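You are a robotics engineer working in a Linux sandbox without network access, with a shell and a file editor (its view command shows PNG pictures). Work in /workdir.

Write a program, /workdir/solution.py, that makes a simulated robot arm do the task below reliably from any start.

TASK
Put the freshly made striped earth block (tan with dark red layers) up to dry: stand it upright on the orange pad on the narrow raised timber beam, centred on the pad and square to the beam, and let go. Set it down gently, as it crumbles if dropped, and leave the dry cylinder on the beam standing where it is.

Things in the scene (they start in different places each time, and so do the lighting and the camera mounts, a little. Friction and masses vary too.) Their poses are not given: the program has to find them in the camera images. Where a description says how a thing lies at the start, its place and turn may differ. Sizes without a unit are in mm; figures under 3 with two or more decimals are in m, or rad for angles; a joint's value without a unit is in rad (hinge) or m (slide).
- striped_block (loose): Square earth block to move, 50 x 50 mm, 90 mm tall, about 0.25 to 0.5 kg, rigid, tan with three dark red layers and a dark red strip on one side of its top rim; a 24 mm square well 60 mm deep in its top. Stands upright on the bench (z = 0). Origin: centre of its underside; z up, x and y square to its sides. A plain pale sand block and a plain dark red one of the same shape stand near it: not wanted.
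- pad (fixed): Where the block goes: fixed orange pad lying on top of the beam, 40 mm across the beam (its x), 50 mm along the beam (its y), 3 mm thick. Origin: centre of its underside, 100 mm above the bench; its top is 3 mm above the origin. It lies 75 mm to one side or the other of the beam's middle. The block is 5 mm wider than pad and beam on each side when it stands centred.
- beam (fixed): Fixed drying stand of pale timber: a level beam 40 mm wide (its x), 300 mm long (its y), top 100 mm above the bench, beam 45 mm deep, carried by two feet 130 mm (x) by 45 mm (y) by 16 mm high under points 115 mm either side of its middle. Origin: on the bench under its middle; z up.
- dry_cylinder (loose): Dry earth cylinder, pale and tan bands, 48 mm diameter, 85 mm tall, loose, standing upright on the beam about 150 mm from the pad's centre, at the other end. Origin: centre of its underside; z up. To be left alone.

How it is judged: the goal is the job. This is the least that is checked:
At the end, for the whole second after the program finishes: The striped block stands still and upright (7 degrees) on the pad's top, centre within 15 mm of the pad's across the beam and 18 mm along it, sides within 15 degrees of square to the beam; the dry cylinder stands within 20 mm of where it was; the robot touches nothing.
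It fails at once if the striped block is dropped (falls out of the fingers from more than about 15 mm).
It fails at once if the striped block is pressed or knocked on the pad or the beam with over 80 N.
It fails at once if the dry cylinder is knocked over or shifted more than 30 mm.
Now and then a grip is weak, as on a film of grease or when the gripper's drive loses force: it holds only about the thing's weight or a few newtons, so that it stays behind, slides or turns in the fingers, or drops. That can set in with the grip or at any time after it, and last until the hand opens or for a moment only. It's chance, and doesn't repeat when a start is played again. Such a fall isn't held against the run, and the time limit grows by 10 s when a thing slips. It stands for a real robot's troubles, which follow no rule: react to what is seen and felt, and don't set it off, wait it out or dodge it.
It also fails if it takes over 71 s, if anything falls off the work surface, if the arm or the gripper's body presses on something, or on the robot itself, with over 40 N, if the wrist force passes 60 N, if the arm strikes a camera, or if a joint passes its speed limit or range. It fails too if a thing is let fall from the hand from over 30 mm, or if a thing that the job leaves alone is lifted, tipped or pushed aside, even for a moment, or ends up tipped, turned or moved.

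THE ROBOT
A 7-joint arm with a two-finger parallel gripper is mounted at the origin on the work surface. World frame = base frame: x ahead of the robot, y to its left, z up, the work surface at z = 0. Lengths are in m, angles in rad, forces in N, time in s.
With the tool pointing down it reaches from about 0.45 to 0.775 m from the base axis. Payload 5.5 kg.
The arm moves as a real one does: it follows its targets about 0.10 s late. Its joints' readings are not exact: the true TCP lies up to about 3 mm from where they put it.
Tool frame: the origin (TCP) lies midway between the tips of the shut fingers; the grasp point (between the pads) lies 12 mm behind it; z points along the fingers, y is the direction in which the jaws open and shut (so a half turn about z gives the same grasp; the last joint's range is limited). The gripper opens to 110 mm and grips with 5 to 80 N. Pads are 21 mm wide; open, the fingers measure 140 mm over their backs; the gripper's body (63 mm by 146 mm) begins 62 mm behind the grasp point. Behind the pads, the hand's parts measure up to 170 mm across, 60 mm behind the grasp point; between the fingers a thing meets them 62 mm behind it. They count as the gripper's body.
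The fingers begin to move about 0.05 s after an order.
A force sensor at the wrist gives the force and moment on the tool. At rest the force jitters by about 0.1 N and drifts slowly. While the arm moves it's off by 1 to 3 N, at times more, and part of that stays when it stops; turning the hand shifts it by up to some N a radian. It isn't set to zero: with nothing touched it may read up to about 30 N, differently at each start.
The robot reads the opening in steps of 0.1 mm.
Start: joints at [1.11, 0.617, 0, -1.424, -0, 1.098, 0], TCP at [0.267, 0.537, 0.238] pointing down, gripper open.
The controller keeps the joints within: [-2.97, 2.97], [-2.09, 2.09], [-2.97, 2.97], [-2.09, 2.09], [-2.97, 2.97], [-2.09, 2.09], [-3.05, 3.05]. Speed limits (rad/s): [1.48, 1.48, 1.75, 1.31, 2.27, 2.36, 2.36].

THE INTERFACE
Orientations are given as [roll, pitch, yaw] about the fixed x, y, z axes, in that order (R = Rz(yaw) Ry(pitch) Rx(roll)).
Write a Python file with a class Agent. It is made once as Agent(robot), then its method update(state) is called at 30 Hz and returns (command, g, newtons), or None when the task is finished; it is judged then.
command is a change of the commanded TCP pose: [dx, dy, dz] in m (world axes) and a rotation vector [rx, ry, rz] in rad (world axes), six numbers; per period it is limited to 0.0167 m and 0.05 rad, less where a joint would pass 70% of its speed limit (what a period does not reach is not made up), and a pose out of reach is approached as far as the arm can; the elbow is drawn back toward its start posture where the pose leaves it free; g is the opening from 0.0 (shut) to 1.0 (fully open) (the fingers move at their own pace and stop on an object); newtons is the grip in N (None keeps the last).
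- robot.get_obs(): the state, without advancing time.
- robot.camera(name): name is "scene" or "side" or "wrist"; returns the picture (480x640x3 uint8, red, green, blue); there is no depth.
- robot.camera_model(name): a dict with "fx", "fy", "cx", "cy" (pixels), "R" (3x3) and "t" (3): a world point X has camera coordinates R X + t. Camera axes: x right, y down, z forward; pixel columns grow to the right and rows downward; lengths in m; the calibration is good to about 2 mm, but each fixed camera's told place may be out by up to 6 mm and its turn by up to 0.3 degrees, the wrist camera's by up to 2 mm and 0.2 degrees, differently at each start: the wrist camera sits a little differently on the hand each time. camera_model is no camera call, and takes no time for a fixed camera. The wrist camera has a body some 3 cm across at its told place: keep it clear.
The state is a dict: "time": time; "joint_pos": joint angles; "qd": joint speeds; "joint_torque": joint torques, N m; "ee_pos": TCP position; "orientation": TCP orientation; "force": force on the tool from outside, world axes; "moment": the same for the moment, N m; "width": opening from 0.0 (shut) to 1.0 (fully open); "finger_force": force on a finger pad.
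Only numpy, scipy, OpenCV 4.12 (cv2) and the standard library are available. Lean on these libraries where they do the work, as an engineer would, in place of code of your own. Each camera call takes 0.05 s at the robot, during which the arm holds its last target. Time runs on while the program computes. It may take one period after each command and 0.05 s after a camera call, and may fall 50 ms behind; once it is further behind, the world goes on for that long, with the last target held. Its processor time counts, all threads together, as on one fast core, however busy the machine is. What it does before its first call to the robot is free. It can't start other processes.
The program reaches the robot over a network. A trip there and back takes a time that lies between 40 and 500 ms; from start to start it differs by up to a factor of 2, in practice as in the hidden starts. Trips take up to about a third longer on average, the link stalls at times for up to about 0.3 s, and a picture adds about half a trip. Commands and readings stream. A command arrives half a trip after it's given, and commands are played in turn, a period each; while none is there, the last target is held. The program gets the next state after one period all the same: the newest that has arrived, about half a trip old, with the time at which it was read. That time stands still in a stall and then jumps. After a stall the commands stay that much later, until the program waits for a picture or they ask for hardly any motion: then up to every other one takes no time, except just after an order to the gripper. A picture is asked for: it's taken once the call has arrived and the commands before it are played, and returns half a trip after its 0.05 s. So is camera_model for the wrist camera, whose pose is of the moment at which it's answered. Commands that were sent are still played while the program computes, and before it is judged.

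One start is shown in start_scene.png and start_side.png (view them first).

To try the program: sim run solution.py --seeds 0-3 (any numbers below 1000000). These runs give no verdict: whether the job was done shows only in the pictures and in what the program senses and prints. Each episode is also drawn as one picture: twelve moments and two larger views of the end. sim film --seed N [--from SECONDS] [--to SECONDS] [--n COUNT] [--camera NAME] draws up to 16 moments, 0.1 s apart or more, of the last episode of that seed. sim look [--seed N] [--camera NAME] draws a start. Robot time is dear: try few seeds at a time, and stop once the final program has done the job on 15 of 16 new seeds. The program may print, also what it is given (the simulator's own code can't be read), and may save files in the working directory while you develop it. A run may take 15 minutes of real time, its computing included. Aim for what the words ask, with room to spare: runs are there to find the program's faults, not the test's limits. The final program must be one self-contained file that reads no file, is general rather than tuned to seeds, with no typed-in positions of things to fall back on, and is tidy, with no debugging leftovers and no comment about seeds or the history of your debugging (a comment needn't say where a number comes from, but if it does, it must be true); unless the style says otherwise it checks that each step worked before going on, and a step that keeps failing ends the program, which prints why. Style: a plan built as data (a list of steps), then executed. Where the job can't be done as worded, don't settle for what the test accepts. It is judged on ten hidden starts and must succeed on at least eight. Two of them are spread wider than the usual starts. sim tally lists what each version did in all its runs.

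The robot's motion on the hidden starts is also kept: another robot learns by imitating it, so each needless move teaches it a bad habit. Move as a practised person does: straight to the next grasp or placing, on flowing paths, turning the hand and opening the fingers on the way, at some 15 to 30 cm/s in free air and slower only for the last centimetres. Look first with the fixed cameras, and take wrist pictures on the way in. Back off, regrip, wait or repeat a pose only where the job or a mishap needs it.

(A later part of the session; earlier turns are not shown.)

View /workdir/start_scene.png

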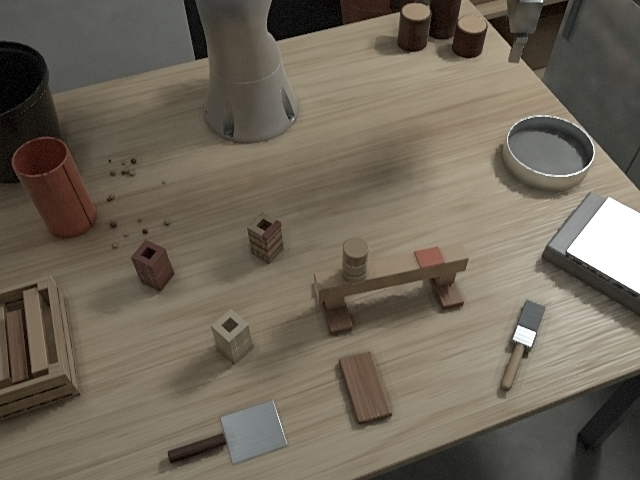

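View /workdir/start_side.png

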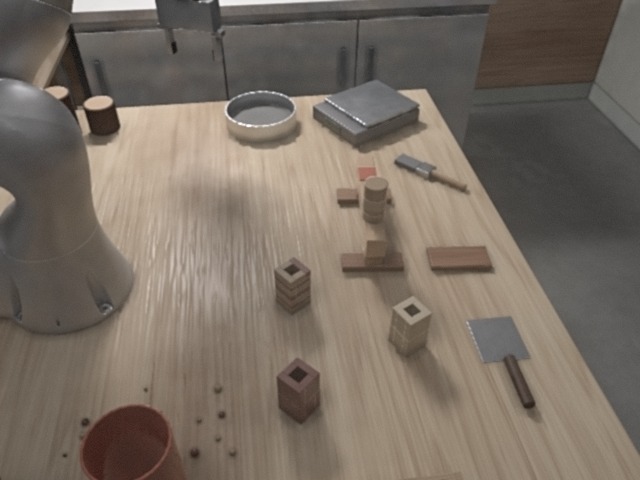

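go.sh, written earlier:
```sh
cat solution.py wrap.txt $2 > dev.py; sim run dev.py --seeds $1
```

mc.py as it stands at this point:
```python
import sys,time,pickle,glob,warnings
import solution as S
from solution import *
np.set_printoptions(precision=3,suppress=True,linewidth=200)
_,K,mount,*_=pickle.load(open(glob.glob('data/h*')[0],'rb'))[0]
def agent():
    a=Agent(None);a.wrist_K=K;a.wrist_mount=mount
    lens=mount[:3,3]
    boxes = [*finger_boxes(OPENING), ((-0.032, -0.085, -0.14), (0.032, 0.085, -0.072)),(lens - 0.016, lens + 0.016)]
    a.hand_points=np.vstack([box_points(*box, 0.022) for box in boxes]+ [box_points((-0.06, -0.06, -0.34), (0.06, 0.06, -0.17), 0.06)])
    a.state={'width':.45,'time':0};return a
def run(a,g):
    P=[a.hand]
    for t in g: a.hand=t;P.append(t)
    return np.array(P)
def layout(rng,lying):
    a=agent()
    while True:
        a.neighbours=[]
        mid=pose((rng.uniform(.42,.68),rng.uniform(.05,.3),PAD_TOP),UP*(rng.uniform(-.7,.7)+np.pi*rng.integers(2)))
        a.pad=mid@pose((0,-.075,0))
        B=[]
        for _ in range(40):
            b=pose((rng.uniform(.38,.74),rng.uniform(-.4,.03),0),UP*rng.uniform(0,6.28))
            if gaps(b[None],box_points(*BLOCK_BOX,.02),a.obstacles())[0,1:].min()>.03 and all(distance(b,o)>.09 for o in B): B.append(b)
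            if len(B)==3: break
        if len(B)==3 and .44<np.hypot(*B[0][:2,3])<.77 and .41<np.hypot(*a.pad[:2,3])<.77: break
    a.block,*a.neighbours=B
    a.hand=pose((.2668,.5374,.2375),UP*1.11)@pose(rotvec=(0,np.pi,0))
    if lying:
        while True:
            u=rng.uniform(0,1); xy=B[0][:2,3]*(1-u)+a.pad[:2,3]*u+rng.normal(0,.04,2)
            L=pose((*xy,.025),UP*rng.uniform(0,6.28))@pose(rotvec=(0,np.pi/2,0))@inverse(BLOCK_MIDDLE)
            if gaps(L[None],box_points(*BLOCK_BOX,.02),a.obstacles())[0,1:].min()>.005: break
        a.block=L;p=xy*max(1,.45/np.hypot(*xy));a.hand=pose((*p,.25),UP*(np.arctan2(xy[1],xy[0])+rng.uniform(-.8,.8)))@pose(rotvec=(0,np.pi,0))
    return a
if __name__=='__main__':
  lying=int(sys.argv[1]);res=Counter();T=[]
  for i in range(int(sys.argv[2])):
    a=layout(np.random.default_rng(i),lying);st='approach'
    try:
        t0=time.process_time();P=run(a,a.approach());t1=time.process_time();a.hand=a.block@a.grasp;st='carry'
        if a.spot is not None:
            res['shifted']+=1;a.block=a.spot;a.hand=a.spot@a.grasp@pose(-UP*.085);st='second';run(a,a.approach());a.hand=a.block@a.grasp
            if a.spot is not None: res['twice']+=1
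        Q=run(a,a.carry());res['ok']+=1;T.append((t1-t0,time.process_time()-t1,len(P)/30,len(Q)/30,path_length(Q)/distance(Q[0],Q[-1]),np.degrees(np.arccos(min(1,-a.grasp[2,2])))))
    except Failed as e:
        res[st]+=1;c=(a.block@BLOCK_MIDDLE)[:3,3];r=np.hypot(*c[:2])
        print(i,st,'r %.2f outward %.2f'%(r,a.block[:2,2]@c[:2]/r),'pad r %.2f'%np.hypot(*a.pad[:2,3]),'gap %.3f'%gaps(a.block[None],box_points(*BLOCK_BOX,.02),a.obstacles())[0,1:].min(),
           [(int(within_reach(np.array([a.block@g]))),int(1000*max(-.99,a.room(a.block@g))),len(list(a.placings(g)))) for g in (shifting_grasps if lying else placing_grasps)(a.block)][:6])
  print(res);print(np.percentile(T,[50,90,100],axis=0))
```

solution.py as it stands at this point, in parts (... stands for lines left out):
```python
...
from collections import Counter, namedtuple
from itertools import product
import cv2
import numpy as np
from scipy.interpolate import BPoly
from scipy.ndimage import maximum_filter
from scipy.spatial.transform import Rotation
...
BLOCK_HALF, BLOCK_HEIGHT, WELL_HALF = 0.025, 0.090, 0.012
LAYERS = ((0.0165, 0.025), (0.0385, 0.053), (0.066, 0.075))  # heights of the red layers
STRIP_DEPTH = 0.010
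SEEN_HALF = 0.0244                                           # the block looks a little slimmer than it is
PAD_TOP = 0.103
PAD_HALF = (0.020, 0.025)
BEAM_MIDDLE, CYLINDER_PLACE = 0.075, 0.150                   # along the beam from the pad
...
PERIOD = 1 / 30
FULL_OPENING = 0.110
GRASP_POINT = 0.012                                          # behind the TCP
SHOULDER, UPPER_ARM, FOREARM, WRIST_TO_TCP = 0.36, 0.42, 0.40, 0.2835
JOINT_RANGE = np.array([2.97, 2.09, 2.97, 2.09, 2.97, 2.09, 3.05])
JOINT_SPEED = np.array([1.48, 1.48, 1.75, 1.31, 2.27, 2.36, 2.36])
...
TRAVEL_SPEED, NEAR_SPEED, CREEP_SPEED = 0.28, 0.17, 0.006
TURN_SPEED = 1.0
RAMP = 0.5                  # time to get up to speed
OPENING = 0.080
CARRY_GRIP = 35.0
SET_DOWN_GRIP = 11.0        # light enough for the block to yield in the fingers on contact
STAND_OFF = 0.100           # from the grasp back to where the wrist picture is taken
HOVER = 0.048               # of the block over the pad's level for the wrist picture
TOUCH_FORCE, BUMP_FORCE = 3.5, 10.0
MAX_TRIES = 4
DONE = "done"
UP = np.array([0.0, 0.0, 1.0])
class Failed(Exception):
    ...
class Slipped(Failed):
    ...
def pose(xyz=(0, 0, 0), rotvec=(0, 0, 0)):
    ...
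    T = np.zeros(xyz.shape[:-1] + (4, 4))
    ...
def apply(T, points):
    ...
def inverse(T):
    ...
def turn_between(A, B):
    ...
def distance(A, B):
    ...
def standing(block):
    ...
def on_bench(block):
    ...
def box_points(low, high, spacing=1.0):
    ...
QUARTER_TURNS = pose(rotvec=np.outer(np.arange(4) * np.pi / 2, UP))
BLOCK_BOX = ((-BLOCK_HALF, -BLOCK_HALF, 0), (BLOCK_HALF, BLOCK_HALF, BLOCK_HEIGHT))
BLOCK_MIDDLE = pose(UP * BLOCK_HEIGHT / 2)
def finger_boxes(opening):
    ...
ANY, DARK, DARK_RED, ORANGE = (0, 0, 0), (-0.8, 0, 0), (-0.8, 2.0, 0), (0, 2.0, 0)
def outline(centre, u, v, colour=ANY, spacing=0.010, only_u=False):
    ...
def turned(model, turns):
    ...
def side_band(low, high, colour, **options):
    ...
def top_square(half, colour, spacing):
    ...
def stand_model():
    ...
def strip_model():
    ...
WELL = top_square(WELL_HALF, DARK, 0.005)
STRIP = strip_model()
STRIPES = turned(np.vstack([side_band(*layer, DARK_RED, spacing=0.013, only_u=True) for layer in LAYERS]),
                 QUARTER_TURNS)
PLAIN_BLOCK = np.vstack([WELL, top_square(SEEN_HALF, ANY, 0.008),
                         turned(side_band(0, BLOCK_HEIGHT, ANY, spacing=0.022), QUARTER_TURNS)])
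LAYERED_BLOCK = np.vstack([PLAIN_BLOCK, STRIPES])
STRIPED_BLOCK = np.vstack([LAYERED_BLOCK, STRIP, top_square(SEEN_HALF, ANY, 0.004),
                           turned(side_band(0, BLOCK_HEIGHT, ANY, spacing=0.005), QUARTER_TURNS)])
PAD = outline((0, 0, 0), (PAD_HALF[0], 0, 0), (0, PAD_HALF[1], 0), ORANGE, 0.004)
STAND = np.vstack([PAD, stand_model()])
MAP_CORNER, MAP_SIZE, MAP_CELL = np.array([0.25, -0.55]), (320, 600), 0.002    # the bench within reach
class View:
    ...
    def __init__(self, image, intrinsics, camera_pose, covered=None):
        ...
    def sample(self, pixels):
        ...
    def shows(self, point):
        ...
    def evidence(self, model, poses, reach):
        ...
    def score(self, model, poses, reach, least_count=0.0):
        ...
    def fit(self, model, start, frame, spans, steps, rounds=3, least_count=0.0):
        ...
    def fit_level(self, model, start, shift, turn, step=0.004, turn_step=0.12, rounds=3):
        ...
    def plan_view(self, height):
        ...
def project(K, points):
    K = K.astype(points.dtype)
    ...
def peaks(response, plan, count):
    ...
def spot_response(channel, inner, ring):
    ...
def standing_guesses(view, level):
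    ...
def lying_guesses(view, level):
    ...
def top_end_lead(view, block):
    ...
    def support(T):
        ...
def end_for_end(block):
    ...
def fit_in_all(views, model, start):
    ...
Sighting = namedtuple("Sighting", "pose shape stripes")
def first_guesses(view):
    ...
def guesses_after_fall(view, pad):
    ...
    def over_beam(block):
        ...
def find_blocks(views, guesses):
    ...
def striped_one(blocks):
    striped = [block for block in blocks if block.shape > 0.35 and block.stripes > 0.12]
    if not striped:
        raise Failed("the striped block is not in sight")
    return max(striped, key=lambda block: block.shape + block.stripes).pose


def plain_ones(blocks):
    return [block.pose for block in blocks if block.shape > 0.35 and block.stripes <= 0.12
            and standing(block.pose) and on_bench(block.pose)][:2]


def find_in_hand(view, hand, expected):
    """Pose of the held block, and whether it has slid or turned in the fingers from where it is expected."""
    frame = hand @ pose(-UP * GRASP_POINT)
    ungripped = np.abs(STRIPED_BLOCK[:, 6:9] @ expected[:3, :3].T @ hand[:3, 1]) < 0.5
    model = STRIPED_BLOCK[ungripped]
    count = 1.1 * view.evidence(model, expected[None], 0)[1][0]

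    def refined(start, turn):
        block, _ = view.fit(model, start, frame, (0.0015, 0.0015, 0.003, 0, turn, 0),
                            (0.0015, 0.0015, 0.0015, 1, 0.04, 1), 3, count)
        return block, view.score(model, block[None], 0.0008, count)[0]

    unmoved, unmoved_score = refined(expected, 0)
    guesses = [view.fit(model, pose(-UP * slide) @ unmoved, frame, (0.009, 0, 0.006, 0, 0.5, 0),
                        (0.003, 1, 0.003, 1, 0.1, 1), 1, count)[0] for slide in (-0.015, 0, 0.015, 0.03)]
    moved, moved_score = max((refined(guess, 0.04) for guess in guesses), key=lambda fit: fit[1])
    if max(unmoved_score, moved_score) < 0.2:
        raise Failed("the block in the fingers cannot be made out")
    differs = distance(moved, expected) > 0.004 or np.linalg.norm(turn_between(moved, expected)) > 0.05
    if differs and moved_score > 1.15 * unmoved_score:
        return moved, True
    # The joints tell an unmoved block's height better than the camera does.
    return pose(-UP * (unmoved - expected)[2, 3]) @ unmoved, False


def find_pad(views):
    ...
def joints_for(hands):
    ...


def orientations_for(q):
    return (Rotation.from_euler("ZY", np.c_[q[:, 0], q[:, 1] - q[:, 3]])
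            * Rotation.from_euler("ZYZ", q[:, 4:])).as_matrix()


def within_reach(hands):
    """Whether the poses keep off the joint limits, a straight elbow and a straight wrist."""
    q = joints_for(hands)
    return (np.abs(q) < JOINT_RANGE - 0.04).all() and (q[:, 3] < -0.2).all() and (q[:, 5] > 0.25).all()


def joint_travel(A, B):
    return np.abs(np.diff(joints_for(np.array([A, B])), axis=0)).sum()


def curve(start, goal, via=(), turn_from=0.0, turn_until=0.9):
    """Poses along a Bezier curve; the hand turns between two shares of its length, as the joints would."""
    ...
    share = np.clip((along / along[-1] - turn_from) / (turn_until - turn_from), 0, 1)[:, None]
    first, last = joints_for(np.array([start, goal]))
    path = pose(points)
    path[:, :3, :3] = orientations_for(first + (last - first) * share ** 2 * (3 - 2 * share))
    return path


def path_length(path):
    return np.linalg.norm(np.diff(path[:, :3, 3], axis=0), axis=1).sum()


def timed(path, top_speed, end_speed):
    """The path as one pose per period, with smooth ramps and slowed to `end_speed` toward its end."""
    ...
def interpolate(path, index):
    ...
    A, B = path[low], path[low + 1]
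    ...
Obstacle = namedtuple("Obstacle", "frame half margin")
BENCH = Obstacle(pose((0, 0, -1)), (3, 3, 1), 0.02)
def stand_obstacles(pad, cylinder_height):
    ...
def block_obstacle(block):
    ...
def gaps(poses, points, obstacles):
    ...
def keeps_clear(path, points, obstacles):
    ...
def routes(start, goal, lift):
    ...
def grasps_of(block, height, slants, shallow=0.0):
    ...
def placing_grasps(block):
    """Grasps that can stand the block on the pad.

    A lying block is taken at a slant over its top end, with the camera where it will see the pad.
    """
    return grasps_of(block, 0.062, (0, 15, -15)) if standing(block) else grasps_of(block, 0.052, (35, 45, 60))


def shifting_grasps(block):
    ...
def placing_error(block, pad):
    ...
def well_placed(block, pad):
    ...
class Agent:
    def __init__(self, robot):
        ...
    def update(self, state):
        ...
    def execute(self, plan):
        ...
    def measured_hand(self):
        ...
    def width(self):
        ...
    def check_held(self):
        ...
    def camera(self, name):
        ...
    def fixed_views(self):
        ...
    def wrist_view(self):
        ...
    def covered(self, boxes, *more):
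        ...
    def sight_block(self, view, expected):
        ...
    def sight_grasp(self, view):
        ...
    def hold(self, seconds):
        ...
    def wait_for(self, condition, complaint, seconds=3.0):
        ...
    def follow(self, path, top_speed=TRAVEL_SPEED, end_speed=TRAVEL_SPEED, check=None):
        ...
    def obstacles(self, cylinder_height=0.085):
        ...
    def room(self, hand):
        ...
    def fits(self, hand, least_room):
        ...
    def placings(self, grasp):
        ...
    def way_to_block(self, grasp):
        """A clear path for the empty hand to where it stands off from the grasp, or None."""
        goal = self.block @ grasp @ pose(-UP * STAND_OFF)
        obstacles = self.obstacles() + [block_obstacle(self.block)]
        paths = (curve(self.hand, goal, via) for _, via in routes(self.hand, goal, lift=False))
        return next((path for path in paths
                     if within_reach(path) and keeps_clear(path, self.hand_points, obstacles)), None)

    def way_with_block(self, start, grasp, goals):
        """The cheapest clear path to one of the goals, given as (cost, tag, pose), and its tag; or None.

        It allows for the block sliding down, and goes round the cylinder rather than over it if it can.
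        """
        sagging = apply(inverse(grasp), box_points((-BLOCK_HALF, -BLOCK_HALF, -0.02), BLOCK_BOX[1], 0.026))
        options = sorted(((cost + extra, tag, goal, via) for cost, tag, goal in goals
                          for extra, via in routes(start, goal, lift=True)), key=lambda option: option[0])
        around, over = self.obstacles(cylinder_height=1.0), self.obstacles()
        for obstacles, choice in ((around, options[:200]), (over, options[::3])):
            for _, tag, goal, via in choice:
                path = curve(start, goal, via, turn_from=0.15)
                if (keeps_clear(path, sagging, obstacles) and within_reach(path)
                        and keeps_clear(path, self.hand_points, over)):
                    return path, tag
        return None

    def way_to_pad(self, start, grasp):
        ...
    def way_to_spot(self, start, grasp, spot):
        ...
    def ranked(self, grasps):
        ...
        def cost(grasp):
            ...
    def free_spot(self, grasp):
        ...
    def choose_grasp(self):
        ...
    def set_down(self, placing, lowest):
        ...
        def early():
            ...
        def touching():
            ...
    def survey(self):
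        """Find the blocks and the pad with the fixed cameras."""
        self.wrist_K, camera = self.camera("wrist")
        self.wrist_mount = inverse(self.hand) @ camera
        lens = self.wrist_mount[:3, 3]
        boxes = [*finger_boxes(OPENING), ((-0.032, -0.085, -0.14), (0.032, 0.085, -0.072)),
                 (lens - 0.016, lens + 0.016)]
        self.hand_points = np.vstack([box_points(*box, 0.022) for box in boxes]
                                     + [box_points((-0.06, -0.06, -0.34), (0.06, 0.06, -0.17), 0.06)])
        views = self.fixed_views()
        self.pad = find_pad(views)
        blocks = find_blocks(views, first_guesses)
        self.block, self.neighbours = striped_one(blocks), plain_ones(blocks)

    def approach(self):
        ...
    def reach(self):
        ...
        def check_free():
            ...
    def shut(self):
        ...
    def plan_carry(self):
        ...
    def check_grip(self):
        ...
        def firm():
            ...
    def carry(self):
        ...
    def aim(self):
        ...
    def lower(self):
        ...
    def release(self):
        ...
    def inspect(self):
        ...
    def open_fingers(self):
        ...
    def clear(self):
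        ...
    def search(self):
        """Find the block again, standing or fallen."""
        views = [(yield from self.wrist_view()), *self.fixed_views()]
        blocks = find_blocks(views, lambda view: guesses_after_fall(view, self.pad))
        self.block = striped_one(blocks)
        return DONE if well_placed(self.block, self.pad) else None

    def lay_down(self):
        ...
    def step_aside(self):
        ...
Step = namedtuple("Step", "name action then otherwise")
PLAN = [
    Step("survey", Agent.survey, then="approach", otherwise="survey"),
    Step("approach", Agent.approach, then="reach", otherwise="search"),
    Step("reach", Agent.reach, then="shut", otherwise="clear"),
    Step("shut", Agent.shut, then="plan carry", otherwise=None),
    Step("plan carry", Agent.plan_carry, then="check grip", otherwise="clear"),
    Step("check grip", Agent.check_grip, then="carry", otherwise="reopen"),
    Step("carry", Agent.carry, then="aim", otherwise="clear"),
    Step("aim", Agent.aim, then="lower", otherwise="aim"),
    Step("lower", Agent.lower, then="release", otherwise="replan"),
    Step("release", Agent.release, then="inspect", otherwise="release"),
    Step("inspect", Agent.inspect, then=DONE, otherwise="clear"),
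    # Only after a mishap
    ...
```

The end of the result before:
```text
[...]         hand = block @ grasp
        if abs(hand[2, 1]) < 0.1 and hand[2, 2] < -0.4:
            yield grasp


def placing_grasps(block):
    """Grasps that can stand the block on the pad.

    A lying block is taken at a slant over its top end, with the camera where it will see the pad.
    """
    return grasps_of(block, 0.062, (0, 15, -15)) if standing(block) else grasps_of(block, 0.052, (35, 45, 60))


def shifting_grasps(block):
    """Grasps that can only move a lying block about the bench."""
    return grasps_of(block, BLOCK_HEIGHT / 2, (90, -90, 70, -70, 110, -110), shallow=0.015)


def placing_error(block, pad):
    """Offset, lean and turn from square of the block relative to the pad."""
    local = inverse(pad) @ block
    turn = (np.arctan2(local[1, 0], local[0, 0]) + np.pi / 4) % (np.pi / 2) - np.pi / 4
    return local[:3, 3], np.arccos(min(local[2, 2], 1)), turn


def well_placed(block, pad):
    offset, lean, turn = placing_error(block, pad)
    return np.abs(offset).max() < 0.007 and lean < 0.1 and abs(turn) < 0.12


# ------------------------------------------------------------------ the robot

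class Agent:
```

```bash
cd /workdir; python - <<'E'
s=open('solution.py').read()
def between(a,b,new):
    global s
    i=s.index(a);j=s.index(b,i);s=s[:i]+new+s[j:]
between("def path_length","def timed","")
between("def plain_ones","def find_in_hand",'''def plain_ones(blocks, striped):
    """The two best sightings apart from the striped block and from each other."""
    poses = [striped]
    for block in blocks:
        if block.shape > 0.35 and all(distance(block.pose, other) > 0.045 for other in poses):
            poses.append(block.pose)
    return poses[1:3]


''')
a="        self.block, self.neighbours = striped_one(blocks), plain_ones(blocks)\n";assert a in s
s=s.replace(a,"        self.block = striped_one(blocks)\n        self.neighbours = plain_ones(blocks, self.block)\n")
open('solution.py','w').write(s)
E
sim run solution.py --seeds 200-207 | grep -v picture
```

```text
seed 200: ran (16.64 s, 0.4 s of it while the program computed)
  peaks (forces smoothed over 0.04 s; joint_speed as a share of its limit): {'wrist_N': 6.29, 'joint_speed': 0.48}
  printed:
    Seen 0.1 mm across, -0.5 mm along and 0.7 degrees off the pad.
    The block stands on the pad.
seed 201: ran (17.4 s, 0.35 s of it while the program computed)
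  peaks (forces smoothed over 0.04 s; joint_speed as a share of its limit): {'wrist_N': 9.31, 'joint_speed': 0.43}
  printed:
    Seen 0.2 mm across, -0.0 mm along and 0.4 degrees off the pad.
    The block stands on the pad.
seed 202: ran (44.06 s, 9.99 s of it while the program computed)
  peaks (forces smoothed over 0.04 s; joint_speed as a share of its limit): {'wrist_N': 9.9, 'joint_speed': 0.48}
  printed:
    7.0 s, plan carry: there is no clear way to carry the block
    15.5 s, plan carry: there is no clear way to carry the block
    23.7 s, plan carry: there is no clear way to carry the block
    Seen 0.9 mm across, 0.4 mm along and 1.1 degrees off the pad.
    The block stands on the pad.
seed 203: ran (15.0 s, 0.5 s of it while the program computed)
  peaks (forces smoothed over 0.04 s; joint_speed as a share of its limit): {'wrist_N': 13.85, 'joint_speed': 0.39}
  printed:
    Seen -0.3 mm across, -0.8 mm along and -0.4 degrees off the pad.
    The block stands on the pad.
seed 204: ran (18.21 s, 0.4 s of it while the program computed)
  peaks (forces smoothed over 0.04 s; joint_speed as a share of its limit): {'wrist_N': 9.71, 'joint_speed': 0.5}
  printed:
    Seen 0.3 mm across, -0.2 mm along and 0.4 degrees off the pad.
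    The block stands on the pad.
seed 205: ran (17.12 s, 0.53 s of it while the program computed)
  peaks (forces smoothed over 0.04 s; joint_speed as a share of its limit): {'wrist_N': 12.16, 'joint_speed': 0.48}
  printed:
    Seen -0.6 mm across, 0.1 mm along and 0.4 degrees off the pad.
    The block stands on the pad.
seed 206: ran (17.07 s, 0.4 s of it while the program computed)
  peaks (forces smoothed over 0.04 s; joint_speed as a share of its limit): {'wrist_N': 13.22, 'joint_speed': 0.48}
  printed:
    Seen 0.2 mm across, 0.0 mm along and 0.0 degrees off the pad.
    The block stands on the pad.
seed 207: ran (17.91 s, 0.72 s of it while the program computed)
  peaks (forces smoothed over 0.04 s; joint_speed as a share of its limit): {'wrist_N': 17.11, 'joint_speed': 0.49}
  printed:
    Seen 0.5 mm across, -0.3 mm along and 0.0 degrees off the pad.
    The block stands on the pad.
8 run
```

```bash
cd /workdir; cat > inj4.txt <<'E'

def snap(a):
    pickle.dump(dict(hand=a.hand,block=a.block,pad=a.pad,neighbours=a.neighbours,grasp=a.grasp),open('/workdir/data/snap.pkl','wb'))
    print(a.block[:3,3],a.pad,[n[:3,3] for n in a.neighbours])
PLAN[3]=Step('shut',snap,None,None)
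E
sh go.sh 202 inj4.txt; cat > mc4.py <<'E'
from mc import *
a=agent();a.__dict__.update(pickle.load(open('data/snap.pkl','rb')));C=Counter()
kc,wr=S.keeps_clear,S.within_reach
def k2(p,pts,o):
    r=kc(p,pts,o);gap=gaps(p[::2],pts,o);bad=np.nonzero(~(gap > np.min([[x.margin for x in o], gap[0], gap[-1]], 0) - 0.003).all(0))[0]
    C[len(pts),o[4].half[2],tuple(map(int,bad))]+=1;return r
def w2(p):
    r=wr(p)
    if not r: q=joints_for(p);C['reach',len(p),tuple(map(int,np.nonzero((abs(q)>JOINT_RANGE-.04).any(0))[0]))]+=1
    return r
S.keeps_clear,S.within_reach=k2,w2
print(a.way_to_pad(a.hand,a.grasp) is not None,C,joints_for(a.hand[None]),np.hypot(*a.block[:2,3]),np.hypot(*a.pad[:2,3]))
E
python mc4.py
```

```text
seed 202: ran (8.58 s, 0.17 s of it while the program computed)
  peaks (forces smoothed over 0.04 s; joint_speed as a share of its limit): {'wrist_N': 2.45, 'joint_speed': 0.48}
  printed:
    log 1401264364
    [ 0.3713 -0.204   0.    ] [[ 0.9847 -0.1741  0.      0.5775]
     [ 0.1741  0.9847  0.      0.068 ]
     [ 0.      0.      1.      0.103 ]
     [ 0.      0.      0.      1.    ]] [array([ 0.6534, -0.2461,  0.    ]), array([ 0.437 , -0.3399,  0.    ])]
    The block stands on the pad.
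    survey@0.0 approach@0.0 reach@5.0 [0.53, 0.51]
    block [ 0.3713 -0.204   0.    ] pad [0.5775 0.068 ]
seed 202 drawn, picture: /workdir/pics/film_58_202.png
1 run
False Counter({('reach', 61, (3,)): 395, (50, 1.0, ()): 200, (50, 0.085, ()): 195, ('reach', 3, (6,)): 1, (50, 0.085, (4,)): 1}) [[-0.502  0.646 -0.    -2.055  0.     0.441 -0.445]] 0.4235975237097958 0.5814475709393762
```

```bash
cd /workdir; python - <<'E'
s=open('solution.py').read()
def rep(a,b,n=1):
    global s
    assert s.count(a)==n,a
    s=s.replace(a,b)
i=s.index("def within_reach");j=s.index("def joint_travel")
s=s[:i]+'''def within_reach(hands, leaving=False):
    """Whether the poses keep off the joint limits, a straight elbow and a straight wrist.

    A path that is `leaving` its first pose may come as near to them as that pose does.
    """
    q = joints_for(hands)
    spare = np.c_[JOINT_RANGE - 0.04 - np.abs(q), -0.2 - q[:, 3], q[:, 5] - 0.25]
    return (spare > (np.minimum(spare[0] - 0.01, 0) if leaving else 0)).all()


'''+s[j:]
rep("if within_reach(path) and keeps_clear","if within_reach(path, leaving=True) and keeps_clear")
rep("and within_reach(path)\n","and within_reach(path, leaving=True)\n")
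rep('''    return grasps_of(block, 0.062, (0, 15, -15)) if standing(block) else grasps_of(block, 0.052, (35, 45, 60))
''','''    if standing(block):
        return grasps_of(block, 0.062, (0, 15, -15, 30, -30))
    return grasps_of(block, 0.052, (35, 45, 60))
''')
open('solution.py','w').write(s)
m=open('mc.py').read()
m=m.replace(".44<np.hypot(*B[0][:2,3])<.77 and .41<np.hypot(*a.pad[:2,3])<.77",".38<np.hypot(*B[0][:2,3])<.8 and .38<np.hypot(*a.pad[:2,3])<.8").replace("rng.uniform(.38,.74),rng.uniform(-.4,.03)","rng.uniform(.32,.76),rng.uniform(-.42,.05)").replace("rng.uniform(.42,.68)","rng.uniform(.38,.7)")
m=m.replace("a.hand=a.block@a.grasp;st='carry'","g=np.random.default_rng(i);a.block=pose((*g.uniform(-.008,.008,2),0))@a.block;a.hand=a.block@a.grasp;st='carry'").replace("Q=run(a,a.carry())","a.plan_carry();Q=run(a,a.carry())").replace("path_length(Q)","np.linalg.norm(np.diff(Q[:,:3,3],axis=0),axis=1).sum()")
open('mc.py','w').write(m)
E
export OMP_NUM_THREADS=1; sed -i 's/def w2(p):/def w2(p,**k):/; s/r=wr(p)/r=wr(p,**k)/' mc4.py; python mc4.py; python mc.py 1 40 > l.txt & python mc.py 0 400; wait; tail -4 l.txt
```

```text
True Counter({('reach', 3, (6,)): 1, (50, 1.0, ()): 1, (258, 0.085, ()): 1}) [[-0.502  0.646 -0.    -2.055  0.     0.441 -0.445]] 0.4235975237097958 0.5814475709393762
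Counter({'ok': 400})
[[ 0.359  0.125  3.6    2.467  1.186  0.   ]
 [ 0.643  0.404  4.133  3.237  1.273  0.   ]
 [ 1.408  1.312  4.7    4.133  1.904 15.   ]]
Counter({'ok': 31, 'shifted': 14, 'approach': 9})
[[ 0.291  0.155  2.267  3.867  1.228 45.   ]
 [ 0.61   0.665  3.267  5.3    1.362 60.   ]
 [ 0.872  1.108  4.1    6.267  1.58  60.   ]]
```

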